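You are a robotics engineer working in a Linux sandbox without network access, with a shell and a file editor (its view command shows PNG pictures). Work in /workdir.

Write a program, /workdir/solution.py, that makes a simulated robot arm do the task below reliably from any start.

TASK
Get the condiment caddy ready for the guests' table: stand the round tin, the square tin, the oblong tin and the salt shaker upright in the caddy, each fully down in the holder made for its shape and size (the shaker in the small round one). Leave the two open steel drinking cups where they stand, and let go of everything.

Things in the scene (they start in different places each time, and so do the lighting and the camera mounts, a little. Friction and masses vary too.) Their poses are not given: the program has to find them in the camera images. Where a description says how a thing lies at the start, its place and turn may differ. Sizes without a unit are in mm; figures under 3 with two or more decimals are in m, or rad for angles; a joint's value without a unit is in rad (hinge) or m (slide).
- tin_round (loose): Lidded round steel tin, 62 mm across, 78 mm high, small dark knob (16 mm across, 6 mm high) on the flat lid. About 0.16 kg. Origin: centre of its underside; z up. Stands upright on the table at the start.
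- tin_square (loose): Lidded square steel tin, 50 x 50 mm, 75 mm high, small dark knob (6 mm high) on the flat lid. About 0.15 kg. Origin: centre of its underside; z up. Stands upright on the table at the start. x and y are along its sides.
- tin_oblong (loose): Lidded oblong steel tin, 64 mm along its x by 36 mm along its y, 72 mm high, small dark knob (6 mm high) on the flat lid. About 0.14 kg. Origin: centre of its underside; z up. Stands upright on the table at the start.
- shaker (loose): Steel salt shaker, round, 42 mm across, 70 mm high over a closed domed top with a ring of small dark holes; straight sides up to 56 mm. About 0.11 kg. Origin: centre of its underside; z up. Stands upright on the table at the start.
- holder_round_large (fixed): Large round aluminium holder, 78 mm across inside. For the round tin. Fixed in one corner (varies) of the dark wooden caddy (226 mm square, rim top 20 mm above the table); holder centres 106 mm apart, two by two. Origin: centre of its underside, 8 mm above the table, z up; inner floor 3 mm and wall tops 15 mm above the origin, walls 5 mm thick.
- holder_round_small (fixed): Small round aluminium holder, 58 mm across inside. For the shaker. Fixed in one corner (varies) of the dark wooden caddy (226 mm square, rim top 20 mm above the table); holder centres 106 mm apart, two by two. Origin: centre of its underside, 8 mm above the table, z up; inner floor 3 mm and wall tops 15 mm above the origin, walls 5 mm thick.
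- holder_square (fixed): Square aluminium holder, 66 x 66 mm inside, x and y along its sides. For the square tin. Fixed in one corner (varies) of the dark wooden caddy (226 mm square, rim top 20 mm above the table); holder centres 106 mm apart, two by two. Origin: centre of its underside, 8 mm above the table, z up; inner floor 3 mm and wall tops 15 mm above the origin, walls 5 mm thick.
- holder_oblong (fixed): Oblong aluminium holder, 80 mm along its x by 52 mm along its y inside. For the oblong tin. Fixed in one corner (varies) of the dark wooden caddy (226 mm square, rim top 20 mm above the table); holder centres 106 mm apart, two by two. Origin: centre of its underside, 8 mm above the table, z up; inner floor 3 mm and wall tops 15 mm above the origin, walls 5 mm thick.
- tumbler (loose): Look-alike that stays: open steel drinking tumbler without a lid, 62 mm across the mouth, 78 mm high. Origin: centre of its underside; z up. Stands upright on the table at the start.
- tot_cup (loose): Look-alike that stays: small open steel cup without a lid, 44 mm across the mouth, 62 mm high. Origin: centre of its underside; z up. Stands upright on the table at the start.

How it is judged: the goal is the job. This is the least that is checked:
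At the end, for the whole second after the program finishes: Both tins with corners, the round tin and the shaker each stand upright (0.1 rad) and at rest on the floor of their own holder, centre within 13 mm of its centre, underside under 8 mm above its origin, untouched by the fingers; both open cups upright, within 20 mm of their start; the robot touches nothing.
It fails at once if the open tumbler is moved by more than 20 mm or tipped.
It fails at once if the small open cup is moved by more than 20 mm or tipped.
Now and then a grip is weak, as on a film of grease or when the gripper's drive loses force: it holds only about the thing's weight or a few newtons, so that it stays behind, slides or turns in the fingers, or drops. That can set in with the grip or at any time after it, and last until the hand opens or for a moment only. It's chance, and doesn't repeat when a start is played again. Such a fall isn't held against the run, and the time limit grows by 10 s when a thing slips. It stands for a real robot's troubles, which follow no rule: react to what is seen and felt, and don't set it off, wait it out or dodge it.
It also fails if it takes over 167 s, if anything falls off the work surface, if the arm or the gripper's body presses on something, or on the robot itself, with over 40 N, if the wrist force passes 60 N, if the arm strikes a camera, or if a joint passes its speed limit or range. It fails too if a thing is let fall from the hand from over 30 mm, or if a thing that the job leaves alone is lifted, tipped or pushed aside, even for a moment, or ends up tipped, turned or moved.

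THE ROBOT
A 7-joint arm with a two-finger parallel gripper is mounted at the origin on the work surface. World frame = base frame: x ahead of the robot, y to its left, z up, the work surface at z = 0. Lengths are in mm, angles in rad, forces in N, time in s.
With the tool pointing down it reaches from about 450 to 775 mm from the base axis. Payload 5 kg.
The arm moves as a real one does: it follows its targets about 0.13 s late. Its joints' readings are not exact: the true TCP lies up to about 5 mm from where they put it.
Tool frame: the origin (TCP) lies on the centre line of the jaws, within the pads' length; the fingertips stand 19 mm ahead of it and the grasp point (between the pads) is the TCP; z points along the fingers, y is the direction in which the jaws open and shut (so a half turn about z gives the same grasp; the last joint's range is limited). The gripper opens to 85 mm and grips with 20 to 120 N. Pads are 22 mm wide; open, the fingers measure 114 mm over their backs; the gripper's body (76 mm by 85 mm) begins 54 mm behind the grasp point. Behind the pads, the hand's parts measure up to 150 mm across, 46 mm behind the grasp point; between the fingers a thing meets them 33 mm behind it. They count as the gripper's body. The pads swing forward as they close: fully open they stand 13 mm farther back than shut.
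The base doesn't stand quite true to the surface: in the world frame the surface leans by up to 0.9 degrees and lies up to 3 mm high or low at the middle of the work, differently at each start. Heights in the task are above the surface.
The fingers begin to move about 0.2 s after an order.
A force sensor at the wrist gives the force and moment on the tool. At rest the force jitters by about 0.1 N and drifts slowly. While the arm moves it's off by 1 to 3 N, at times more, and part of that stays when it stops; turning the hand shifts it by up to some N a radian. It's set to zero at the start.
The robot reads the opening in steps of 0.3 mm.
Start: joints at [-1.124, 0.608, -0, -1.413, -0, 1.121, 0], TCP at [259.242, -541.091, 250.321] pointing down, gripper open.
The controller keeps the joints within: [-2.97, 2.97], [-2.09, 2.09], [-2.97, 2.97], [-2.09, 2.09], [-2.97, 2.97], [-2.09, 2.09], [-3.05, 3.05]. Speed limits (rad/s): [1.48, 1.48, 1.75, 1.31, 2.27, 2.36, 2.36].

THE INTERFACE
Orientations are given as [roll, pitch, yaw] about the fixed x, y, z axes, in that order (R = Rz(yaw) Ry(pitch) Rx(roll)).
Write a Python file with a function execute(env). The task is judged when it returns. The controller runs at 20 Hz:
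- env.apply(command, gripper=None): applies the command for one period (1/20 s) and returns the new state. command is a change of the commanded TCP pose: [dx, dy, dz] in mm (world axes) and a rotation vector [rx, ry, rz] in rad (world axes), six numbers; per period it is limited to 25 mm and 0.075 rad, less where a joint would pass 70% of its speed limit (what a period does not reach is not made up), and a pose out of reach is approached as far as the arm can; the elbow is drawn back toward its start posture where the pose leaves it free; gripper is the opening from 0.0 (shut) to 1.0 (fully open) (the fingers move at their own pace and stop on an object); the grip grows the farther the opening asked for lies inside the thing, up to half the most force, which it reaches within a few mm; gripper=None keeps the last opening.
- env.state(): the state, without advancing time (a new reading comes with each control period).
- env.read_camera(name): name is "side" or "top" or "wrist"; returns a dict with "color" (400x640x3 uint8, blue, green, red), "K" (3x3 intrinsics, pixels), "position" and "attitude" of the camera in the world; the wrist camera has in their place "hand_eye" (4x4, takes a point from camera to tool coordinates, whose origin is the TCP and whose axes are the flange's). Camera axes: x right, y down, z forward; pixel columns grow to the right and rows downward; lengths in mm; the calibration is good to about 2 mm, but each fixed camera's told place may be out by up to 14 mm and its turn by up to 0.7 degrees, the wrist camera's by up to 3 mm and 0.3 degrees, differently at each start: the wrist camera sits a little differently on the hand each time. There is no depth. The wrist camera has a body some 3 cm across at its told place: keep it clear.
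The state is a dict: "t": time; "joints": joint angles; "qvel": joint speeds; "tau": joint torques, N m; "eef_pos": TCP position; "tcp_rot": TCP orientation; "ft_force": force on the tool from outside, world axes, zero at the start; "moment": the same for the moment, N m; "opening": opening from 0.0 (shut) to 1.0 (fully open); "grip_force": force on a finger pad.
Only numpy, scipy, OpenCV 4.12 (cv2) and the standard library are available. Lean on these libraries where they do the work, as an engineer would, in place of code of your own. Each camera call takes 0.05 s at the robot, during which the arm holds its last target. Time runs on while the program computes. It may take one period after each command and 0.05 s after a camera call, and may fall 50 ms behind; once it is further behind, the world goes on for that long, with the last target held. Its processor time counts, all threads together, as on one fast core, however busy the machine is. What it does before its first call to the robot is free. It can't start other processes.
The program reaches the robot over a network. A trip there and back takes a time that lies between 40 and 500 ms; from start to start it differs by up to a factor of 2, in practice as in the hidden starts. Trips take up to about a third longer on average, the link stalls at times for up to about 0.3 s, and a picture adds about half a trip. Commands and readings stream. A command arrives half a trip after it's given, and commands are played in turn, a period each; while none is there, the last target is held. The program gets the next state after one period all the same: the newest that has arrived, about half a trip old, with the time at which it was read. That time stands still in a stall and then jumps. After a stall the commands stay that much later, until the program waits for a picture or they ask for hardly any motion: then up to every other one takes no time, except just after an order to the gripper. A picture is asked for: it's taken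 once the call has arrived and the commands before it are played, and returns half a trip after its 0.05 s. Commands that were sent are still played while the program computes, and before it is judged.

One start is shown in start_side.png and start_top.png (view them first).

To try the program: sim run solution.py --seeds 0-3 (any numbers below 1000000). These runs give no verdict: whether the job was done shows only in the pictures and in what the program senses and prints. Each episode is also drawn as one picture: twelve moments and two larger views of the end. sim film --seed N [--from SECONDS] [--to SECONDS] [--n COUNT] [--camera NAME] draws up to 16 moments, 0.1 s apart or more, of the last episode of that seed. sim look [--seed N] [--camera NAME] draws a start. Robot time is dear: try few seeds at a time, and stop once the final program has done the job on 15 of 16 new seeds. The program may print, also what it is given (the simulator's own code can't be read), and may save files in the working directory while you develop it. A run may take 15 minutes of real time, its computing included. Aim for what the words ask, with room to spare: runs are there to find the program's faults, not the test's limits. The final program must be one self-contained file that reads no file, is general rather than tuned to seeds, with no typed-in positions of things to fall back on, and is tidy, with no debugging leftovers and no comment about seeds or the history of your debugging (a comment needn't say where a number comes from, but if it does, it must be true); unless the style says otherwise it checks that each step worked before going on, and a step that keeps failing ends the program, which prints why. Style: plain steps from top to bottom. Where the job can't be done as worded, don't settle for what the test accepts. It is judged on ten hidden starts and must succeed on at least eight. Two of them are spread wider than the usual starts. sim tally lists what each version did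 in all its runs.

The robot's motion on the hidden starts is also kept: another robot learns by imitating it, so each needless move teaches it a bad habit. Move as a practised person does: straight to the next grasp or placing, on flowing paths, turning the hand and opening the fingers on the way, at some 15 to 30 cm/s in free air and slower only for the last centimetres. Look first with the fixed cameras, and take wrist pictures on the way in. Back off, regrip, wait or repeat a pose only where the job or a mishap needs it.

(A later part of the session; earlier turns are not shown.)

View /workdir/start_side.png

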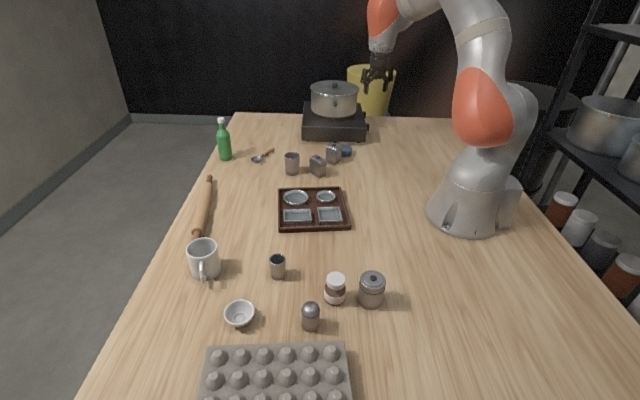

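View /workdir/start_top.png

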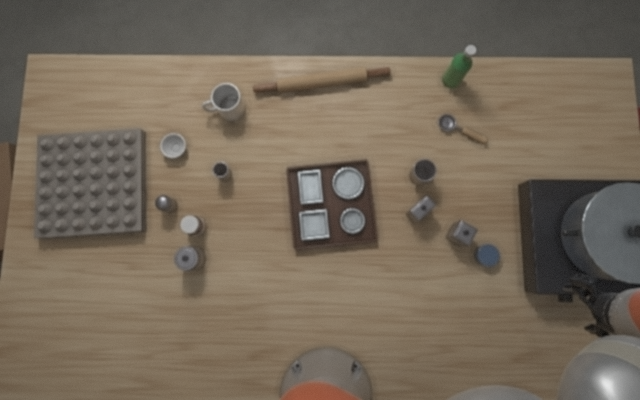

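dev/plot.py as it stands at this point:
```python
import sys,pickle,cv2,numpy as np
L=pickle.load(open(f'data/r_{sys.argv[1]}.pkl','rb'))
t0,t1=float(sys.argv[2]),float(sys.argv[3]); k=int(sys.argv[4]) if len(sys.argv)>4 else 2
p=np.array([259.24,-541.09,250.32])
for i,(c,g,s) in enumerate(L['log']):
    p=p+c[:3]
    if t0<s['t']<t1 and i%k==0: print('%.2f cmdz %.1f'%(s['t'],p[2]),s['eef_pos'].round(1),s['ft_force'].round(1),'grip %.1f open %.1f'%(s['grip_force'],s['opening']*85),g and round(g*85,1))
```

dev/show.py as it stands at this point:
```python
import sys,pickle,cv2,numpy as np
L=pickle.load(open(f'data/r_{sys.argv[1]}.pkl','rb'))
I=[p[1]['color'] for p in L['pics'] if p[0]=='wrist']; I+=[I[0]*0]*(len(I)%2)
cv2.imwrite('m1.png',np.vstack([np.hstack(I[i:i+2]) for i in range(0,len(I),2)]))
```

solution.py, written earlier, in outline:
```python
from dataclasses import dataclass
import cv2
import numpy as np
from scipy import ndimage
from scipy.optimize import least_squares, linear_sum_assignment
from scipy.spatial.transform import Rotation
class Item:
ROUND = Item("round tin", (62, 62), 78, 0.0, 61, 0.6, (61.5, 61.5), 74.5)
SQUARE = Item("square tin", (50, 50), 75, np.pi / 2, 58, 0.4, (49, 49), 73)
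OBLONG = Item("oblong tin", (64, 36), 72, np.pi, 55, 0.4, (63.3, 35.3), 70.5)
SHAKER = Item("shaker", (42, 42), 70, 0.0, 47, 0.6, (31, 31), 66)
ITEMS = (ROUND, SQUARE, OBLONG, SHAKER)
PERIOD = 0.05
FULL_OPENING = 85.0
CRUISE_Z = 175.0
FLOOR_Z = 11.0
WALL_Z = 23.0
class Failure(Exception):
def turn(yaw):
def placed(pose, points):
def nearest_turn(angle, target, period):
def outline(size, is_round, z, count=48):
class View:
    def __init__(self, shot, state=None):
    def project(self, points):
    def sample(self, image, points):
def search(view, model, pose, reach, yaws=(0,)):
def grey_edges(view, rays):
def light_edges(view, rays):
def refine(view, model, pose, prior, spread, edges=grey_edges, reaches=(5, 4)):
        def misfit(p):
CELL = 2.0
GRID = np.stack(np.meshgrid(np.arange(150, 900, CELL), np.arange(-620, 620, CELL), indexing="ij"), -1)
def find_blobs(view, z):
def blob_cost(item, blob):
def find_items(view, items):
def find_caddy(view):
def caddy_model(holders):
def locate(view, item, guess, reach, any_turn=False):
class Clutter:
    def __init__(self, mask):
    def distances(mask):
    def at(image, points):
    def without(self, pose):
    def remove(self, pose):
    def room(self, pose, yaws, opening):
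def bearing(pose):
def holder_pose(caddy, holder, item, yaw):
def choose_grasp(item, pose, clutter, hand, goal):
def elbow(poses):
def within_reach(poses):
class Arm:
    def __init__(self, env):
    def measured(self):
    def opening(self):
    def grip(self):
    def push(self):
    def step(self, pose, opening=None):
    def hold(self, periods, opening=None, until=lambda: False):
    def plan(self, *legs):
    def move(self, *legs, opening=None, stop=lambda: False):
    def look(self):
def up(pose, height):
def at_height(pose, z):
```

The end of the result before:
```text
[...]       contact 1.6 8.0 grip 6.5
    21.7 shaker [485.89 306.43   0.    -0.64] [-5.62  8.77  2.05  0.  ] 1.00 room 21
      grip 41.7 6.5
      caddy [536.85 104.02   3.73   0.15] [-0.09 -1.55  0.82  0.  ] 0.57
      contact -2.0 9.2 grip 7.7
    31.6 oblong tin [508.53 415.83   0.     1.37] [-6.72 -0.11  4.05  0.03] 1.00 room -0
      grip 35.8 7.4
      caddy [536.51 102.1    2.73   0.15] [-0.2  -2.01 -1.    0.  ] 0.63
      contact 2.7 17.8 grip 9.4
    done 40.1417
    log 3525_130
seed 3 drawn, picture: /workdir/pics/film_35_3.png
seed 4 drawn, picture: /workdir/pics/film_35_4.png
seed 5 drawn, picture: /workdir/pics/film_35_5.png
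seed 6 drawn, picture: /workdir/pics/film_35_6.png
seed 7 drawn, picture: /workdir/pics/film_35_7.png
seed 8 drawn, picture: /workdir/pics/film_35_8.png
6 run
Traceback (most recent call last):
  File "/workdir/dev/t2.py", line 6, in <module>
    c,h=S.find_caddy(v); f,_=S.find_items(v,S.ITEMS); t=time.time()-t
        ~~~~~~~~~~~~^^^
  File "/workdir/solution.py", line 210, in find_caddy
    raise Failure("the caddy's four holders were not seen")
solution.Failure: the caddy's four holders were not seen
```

```bash
cd /workdir; cat > dev/peaks.py <<'E'
import sys,pickle,numpy as np
for tag in sys.argv[1:]:
    L=pickle.load(open(f'data/r_{tag}.pkl','rb')); S=[s for c,g,s in L['log']]
    F=np.array([np.linalg.norm(s['ft_force']) for s in S]); print(tag,[(round(S[i]['t'],1),round(F[i]),int(S[i]['eef_pos'][2]),round(S[i]['grip_force'])) for i in range(len(F)) if F[i]>8 and F[i]==F[max(i-15,0):i+15].max() and F[i]!=F[i-1]])
E
python3 dev/peaks.py 3248_36 2969_183 3231_12 3235_15 3608_82 3525_130; python3 dev/plot.py 3248_36 12 20 2; python3 dev/show.py 3248_36
```

View /workdir/m1.png

```text
3248_36 [(10.2, 44, 64, 20), (19.1, 34, 68, 18), (29.9, 27, 53, 12), (40.5, 23, 73, 10)]
2969_183 [(8.8, 26, 75, 12), (17.9, 21, 62, 9), (25.7, 28, 77, 12), (34.7, 36, 69, 17)]
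3231_12 [(9.6, 23, 71, 11), (19.7, 26, 65, 12), (28.5, 18, 73, 8), (38.9, 20, 58, 9)]
3235_15 [(9.7, 20, 73, 9), (17.6, 17, 72, 8), (27.4, 22, 67, 10), (37.0, 21, 57, 9)]
3608_82 [(9.7, 22, 73, 11), (17.5, 18, 77, 9), (26.5, 19, 61, 9), (34.8, 17, 80, 8)]
3525_130 [(10.5, 15, 75, 8), (19.8, 14, 72, 7), (28.6, 17, 59, 8), (38.3, 18, 70, 10)]
12.32 cmdz 158.8 [501.3 235.5 160. ] [-0.  -0.4 -0.1] grip 0.0 open 68.0 None
12.43 cmdz 152.0 [501.3 235.5 160. ] [ 0.2 -0.4 -0.1] grip 0.0 open 68.0 None
12.53 cmdz 137.1 [501.3 235.5 160. ] [ 0.2 -0.6 -0.2] grip 0.0 open 68.0 None
12.63 cmdz 117.4 [501.3 235.6 159.8] [ 0.1 -0.7  0.3] grip 0.0 open 68.0 None
12.69 cmdz 98.0 [501.4 235.6 158.9] [-0.  -0.6  0.7] grip 0.0 open 68.0 None
12.78 cmdz 81.2 [501.7 235.9 155. ] [-0.  -0.6  2.3] grip 0.0 open 68.0 None
12.92 cmdz 68.5 [502.3 237.1 137.4] [-0.1 -0.5  0.8] grip 0.0 open 68.0 None
13.03 cmdz 61.4 [502.8 238.  117.6] [-1. -0. -0.] grip 0.0 open 68.0 None
13.12 cmdz 58.7 [502.9 238.5 100.4] [ 0.1  0.2 -1.4] grip 0.0 open 68.0 None
13.21 cmdz 58.2 [502.9 238.7  85. ] [-0.2 -0.3 -1.8] grip 0.0 open 68.0 None
13.32 cmdz 58.2 [502.9 238.7  70.1] [ 0.3 -0.  -1.5] grip 0.0 open 68.0 49.6
13.42 cmdz 58.2 [502.8 238.7  63.2] [-0.2 -0.6 -0.9] grip 0.0 open 68.0 49.6
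13.53 cmdz 58.2 [502.8 238.7  59.3] [-0.1 -0.3 -0.7] grip 0.0 open 68.0 49.6
13.62 cmdz 58.2 [502.9 238.7  58.5] [ 0.  -0.2 -0.3] grip 0.0 open 68.0 49.6
13.72 cmdz 58.2 [502.9 238.7  58.3] [ 0.  -0.2 -0.1] grip 0.0 open 68.0 49.6
13.79 cmdz 58.2 [502.9 238.8  58.3] [ 0.  -0.6 -0.4] grip 0.0 open 64.4 49.6
13.93 cmdz 58.2 [503.  238.8  58.4] [-1.  -0.4  6.8] grip 12.2 open 50.0 49.6
14.00 cmdz 59.4 [503.  238.8  58.4] [-1.  -0.4  5.4] grip 12.5 open 50.0 None
14.12 cmdz 66.2 [503.  238.8  58.4] [-0.8 -0.3  5.3] grip 12.5 open 50.0 None
14.21 cmdz 81.4 [503.  238.8  58.4] [-1.  -0.4  5.4] grip 12.5 open 50.0 None
14.25 cmdz 102.2 [503.  238.8  58.4] [-0.8 -0.5  5.1] grip 12.5 open 50.0 None
14.39 cmdz 124.1 [502.8 238.7  59.3] [ 0.2 -0.5 -2.6] grip 12.2 open 50.0 None
14.53 cmdz 144.1 [502.7 238.7  68.8] [-0.5 -0.  -3. ] grip 12.2 open 50.0 None
14.62 cmdz 157.7 [502.8 238.7  82.6] [ 0.6 -0.3 -2.3] grip 12.2 open 50.0 None
14.72 cmdz 163.8 [503.  238.8 102.3] [ 0.8  0.8 -1.1] grip 12.2 open 50.0 None
14.79 cmdz 165.5 [503.1 238.7 116.4] [-0.1 -0.7 -1.7] grip 12.2 open 50.0 None
14.89 cmdz 166.5 [504.4 237.  136.5] [-1.4  0.2 -0.7] grip 12.2 open 50.0 None
15.03 cmdz 167.5 [511.8 226.2 155.6] [-0.6  2.3  0.5] grip 12.2 open 50.0 None
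15.12 cmdz 168.5 [522.8 209.9 162.3] [-0.8  0.7 -0.7] grip 12.2 open 50.0 None
15.22 cmdz 169.5 [536.6 189.2 165. ] [-1.5 -0.3 -0.9] grip 12.2 open 50.0 None
15.26 cmdz 170.5 [541.5 182.  165.5] [-1.3  0.2 -1.7] grip 12.2 open 50.0 None
15.43 cmdz 171.5 [566.4 144.9 167.4] [ 0.6 -0.1 -1.4] grip 12.2 open 50.0 None
15.52 cmdz 172.4 [579.8 124.8 168.3] [ 1.8 -3.9 -2.6] grip 12.2 open 50.0 None
15.60 cmdz 172.8 [589.4 110.3 169. ] [-1.1  1.2 -2.4] grip 12.2 open 50.0 None
15.69 cmdz 173.0 [601.8  92.  169.8] [ 0.3 -0.6 -2.4] grip 12.2 open 50.0 None
15.82 cmdz 173.0 [620.1  64.8 171.1] [ 0.5 -1.7 -1.7] grip 12.2 open 50.0 None
16.37 cmdz 172.8 [648.4  21.9 172.9] [ 0.2 -0.6 -1.7] grip 12.2 open 50.0 None
16.47 cmdz 169.4 [648.4  21.8 172.9] [ 0.2 -0.7 -1.6] grip 12.2 open 50.0 None
16.57 cmdz 158.8 [648.4  21.8 172.9] [ 0.3 -0.4 -1.8] grip 12.2 open 50.0 None
16.67 cmdz 141.7 [648.4  21.9 172.9] [ 0.1 -0.5 -1.6] grip 12.2 open 50.0 None
16.79 cmdz 123.0 [648.5  21.8 171.1] [-0.5 -0.8  0.5] grip 12.2 open 50.0 None
16.88 cmdz 105.9 [648.8  21.6 165.2] [ 0.2 -0.6 -0.1] grip 12.2 open 50.0 None
16.98 cmdz 92.3 [649.   21.4 152.5] [ 0.9 -1.   0.4] grip 12.2 open 50.0 None
17.06 cmdz 82.8 [649.2  21.2 139.8] [ 0.5 -0.6 -0.8] grip 12.2 open 50.0 None
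17.12 cmdz 76.8 [649.2  21.1 129.9] [ 0.2 -1.1 -1.5] grip 12.2 open 50.0 None
17.29 cmdz 73.5 [649.1  21.1 102. ] [-0.  -0.6 -1.2] grip 12.2 open 50.0 None
17.39 cmdz 72.6 [649.1  21.1  89.9] [-0.7 -0.4 -1.5] grip 12.2 open 50.0 None
17.48 cmdz 72.5 [649.   21.1  82. ] [-0.2 -1.  -2.4] grip 12.2 open 50.0 None
17.59 cmdz 72.5 [649.   21.1  76.1] [-0.5 -0.7 -2.1] grip 12.2 open 50.0 None
17.69 cmdz 72.5 [649.   21.1  73.5] [-0.4 -0.5 -2.1] grip 12.2 open 50.0 None
17.76 cmdz 71.8 [649.1  21.   72.8] [-0.  -0.6 -2.1] grip 12.2 open 50.0 None
17.90 cmdz 71.1 [649.1  21.   72.5] [-0.1 -0.7 -1.9] grip 12.2 open 50.0 None
17.99 cmdz 70.5 [649.1  21.1  72.5] [ 0.1 -0.5 -1.8] grip 12.2 open 50.0 None
18.10 cmdz 70.4 [649.1  21.1  72.2] [-0.  -0.6 -1.6] grip 12.2 open 50.0 None
18.19 cmdz 70.0 [649.1  21.   71.7] [-0.4 -0.6 -1.2] grip 12.2 open 50.0 None
18.27 cmdz 69.5 [649.1  21.1  71.2] [-0.4 -0.5 -1.3] grip 12.2 open 50.0 None
18.37 cmdz 68.9 [649.1  21.   70.6] [-0.4 -0.4 -1.2] grip 12.2 open 50.0 None
18.42 cmdz 68.5 [649.1  21.1  70.5] [-0.1 -0.4 -1.2] grip 12.2 open 50.0 None
18.57 cmdz 68.4 [649.1  21.1  70. ] [-0.1 -0.4 -1.1] grip 12.2 open 50.0 None
18.69 cmdz 67.7 [649.1  21.1  69.4] [-0.2 -0.4 -1.3] grip 12.2 open 50.0 None
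18.77 cmdz 67.2 [649.2  21.   69.1] [-1.7 -1.   7.6] grip 13.8 open 50.0 None
18.88 cmdz 69.1 [649.4  21.   69. ] [-2.9 -1.2 12.9] grip 14.8 open 50.0 None
18.99 cmdz 69.1 [649.5  21.   68.9] [-4.6 -1.8 22.8] grip 16.7 open 50.0 None
19.08 cmdz 69.3 [649.7  21.   68.8] [-6.4 -2.  33.7] grip 18.4 open 50.0 None
19.18 cmdz 72.7 [649.7  21.   69. ] [-0.4 -0.3 11.1] grip 14.8 open 50.0 None
19.28 cmdz 83.7 [649.5  21.1  69.1] [ 0.3 -0.7  0.7] grip 0.5 open 50.3 None
19.37 cmdz 102.1 [649.2  21.1  69.1] [ 0.1 -0.5  0.3] grip 0.0 open 61.5 None
19.49 cmdz 120.8 [649.1  21.1  69.8] [-0.1 -0.4 -0.6] grip 0.0 open 63.9 None
19.59 cmdz 132.8 [649.   21.   74.1] [-0.  -0.3 -1.4] grip 0.0 open 63.9 60.0
19.68 cmdz 137.9 [649.   21.1  84. ] [ 0.   0.3 -2. ] grip 0.0 open 63.9 60.0
19.79 cmdz 140.1 [648.9  21.9 102.2] [ 1.  -0.6 -0. ] grip 0.0 open 63.9 60.0
19.89 cmdz 142.2 [647.5  27.1 119.3] [ 0.5 -2.3  0.4] grip 0.0 open 63.9 60.0
19.97 cmdz 144.2 [644.8  36.4 128.6] [ 0.5 -2.6  1.1] grip 0.0 open 63.9 60.0
```

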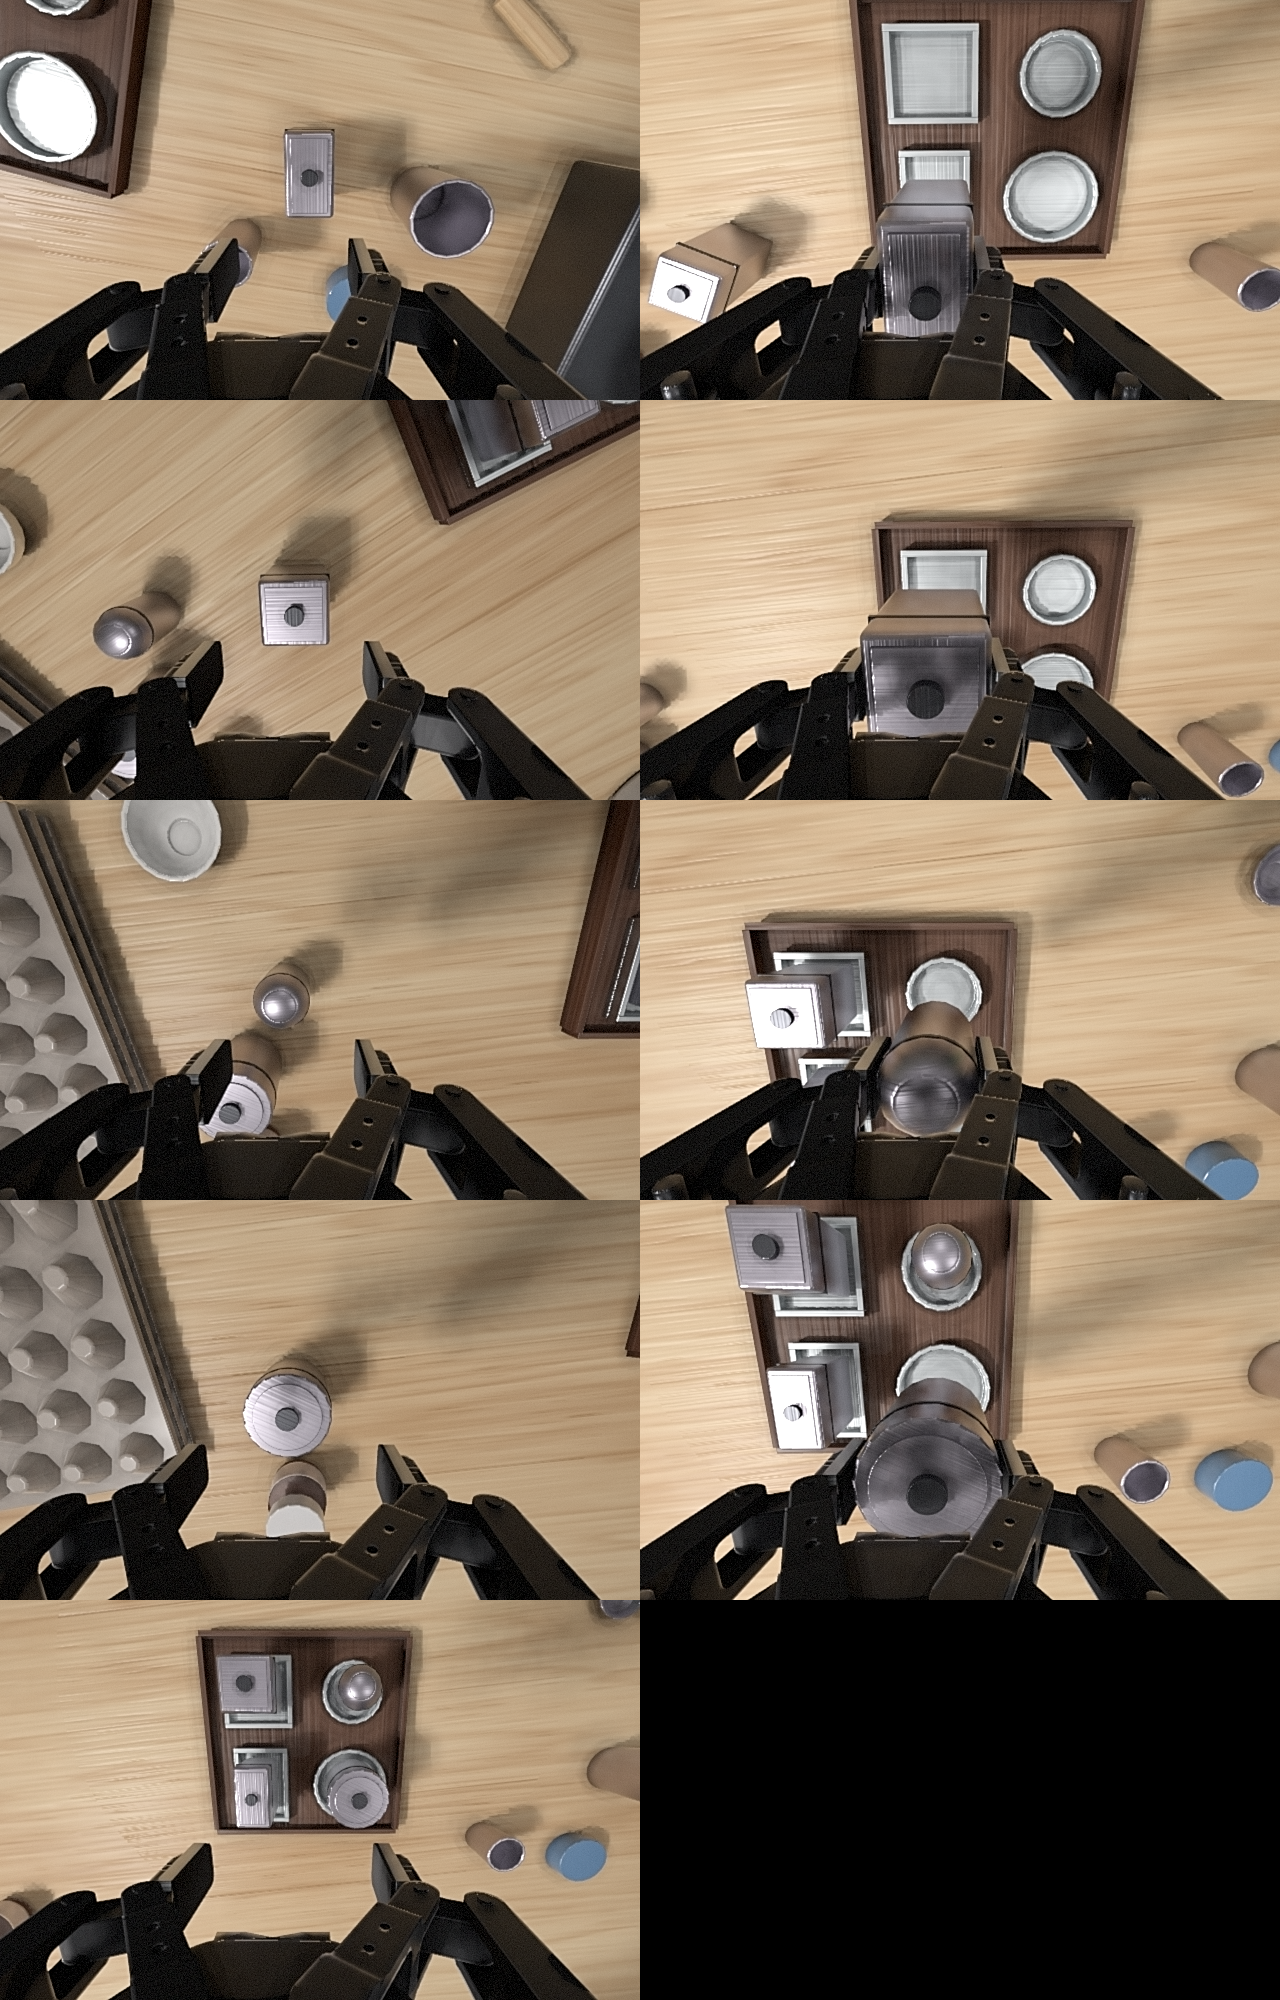

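```bash
cd /workdir; cat > dev/t4.py <<'E'
import sys,pickle,glob,time; sys.path.insert(0,'.')
from solution import *
import solution as S
np.set_printoptions(precision=2,suppress=True,linewidth=200)
D=[]
for f in sorted(glob.glob('data/r_*')):
    L=pickle.load(open(f,'rb')); top=View(L['pics'][0][1]); caddy,holders=find_caddy(top); poses,_=find_items(top,ITEMS)
    W=[p for p in L['pics'] if p[0]=='wrist']; log=L['log']
    for k in range(len(W)//2):
        a,b=W[2*k],W[2*k+1]; end=W[2*k+2][3] if 2*k+2<len(W) else len(log)
        item=min(poses,key=lambda i:np.linalg.norm(poses[i][:2]-a[2]['eef_pos'][:2]))
        zg=min(s['eef_pos'][2] for c,g,s in log[a[3]:b[3]])
        seg=[s for c,g,s in log[b[3]:end]]; i=next((i for i,s in enumerate(seg) if s['ft_force'][2]>2.5 and s['eef_pos'][2]<90),None)
        if i is None: continue
        D.append((f,item,a,b,poses[item],caddy,holders,seg[i]['eef_pos'][2]-zg-11))
K1=[0]
def project(self,points):
    q=(points-self.origin)@self.R; q=q[...,:2]/q[...,2:]
    q=q*(1+K1[0]*(q**2).sum(-1,keepdims=True))
    return q*self.K[0,0]+self.K[:2,2]
View.project=project
ratio=S.grey_edges
def diff(view,rays):
    e,good=ratio(view,rays); level=view.sample(view.diff,rays)
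    inside, outside = level[:, :4].mean(1), level[:, -4:].mean(1)
    return np.minimum((level > (inside + outside)[:, None] / 2).sum(1),32),good
def V(p):
    v=View(p[1],p[2]); c=cv2.GaussianBlur(p[1]['color'].astype(np.float32),(0,0),1.0); v.diff=c[...,0]-c[...,2]; return v
import scipy.optimize as so
costs=[]
def ls(*a,**k):
    r=so.least_squares(*a,**k); costs.append(r.cost/len(r.fun)); return r
S.least_squares=ls
if __name__=='__main__':
 for name,eo,ec,grow,k1 in [('ratio',ratio,ratio,27.6,0),('diffobj',diff,ratio,27.6,0),('diffboth',diff,diff,26,0),('diffboth25',diff,diff,25,0),('r-.03',ratio,ratio,27.6,-.03),('r-.06',ratio,ratio,27.6,-.06),('r+.03',ratio,ratio,27.6,.03),('d-.03',diff,diff,26,-.03),('d-.06',diff,diff,26,-.06)]:
    K1[0]=k1; S.refine.__defaults__=(eo,(5,4)); R={i:[] for i in ITEMS}; C=[]; Z={}
    for f,item,a,b,r,caddy,holders,dz in D:
        p,sh=locate(V(a),item,r,35); v=V(b)
        m=caddy_model(holders); m=(m[0]+(grow-27.6)/2*m[1],m[1])
        c,s=refine(v,m,search(v,m,caddy,35),caddy,np.array([20,20,8,.1]),ec); C.append(costs[-1]); Z.setdefault(f,[]).append(c[2])
        R[item].append(dz-(c[2]-p[2]))
    print(name,'cost %.4f'%np.mean(C),'czsd %.2f'%np.mean([np.std(z) for z in Z.values()]),['%.1f±%.1f'%(np.mean(r),np.std(r)) for r in R.values()])
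E
python3 dev/t4.py
```

```text
ratio cost 0.1244 czsd 0.97 ['0.4±2.2', '0.1±1.6', '0.0±1.6', '-1.4±1.5']
diffobj cost 0.1244 czsd 0.97 ['0.9±1.9', '1.5±1.3', '1.8±1.3', '-1.4±1.5']
diffboth cost 0.1399 czsd 0.93 ['0.1±2.0', '0.7±1.4', '0.8±1.5', '-2.0±1.5']
diffboth25 cost 0.2240 czsd 1.02 ['-0.6±2.2', '-0.5±1.3', '-0.3±1.5', '-2.9±1.4']
r-.03 cost 0.1396 czsd 0.91 ['-0.9±2.6', '-1.9±1.2', '-2.3±1.6', '-3.3±1.8']
r-.06 cost 0.1697 czsd 1.16 ['-2.1±3.0', '-3.3±1.1', '-4.2±1.6', '-4.8±1.6']
r+.03 cost 0.1411 czsd 1.22 ['1.7±2.0', '1.8±2.0', '2.0±1.7', '0.3±2.1']
d-.03 cost 0.1503 czsd 0.97 ['-0.9±2.2', '-1.1±1.0', '-1.3±1.4', '-3.3±1.3']
d-.06 cost 0.1642 czsd 1.27 ['-1.1±2.6', '-2.3±0.8', '-2.7±1.6', '-4.5±1.4']
```

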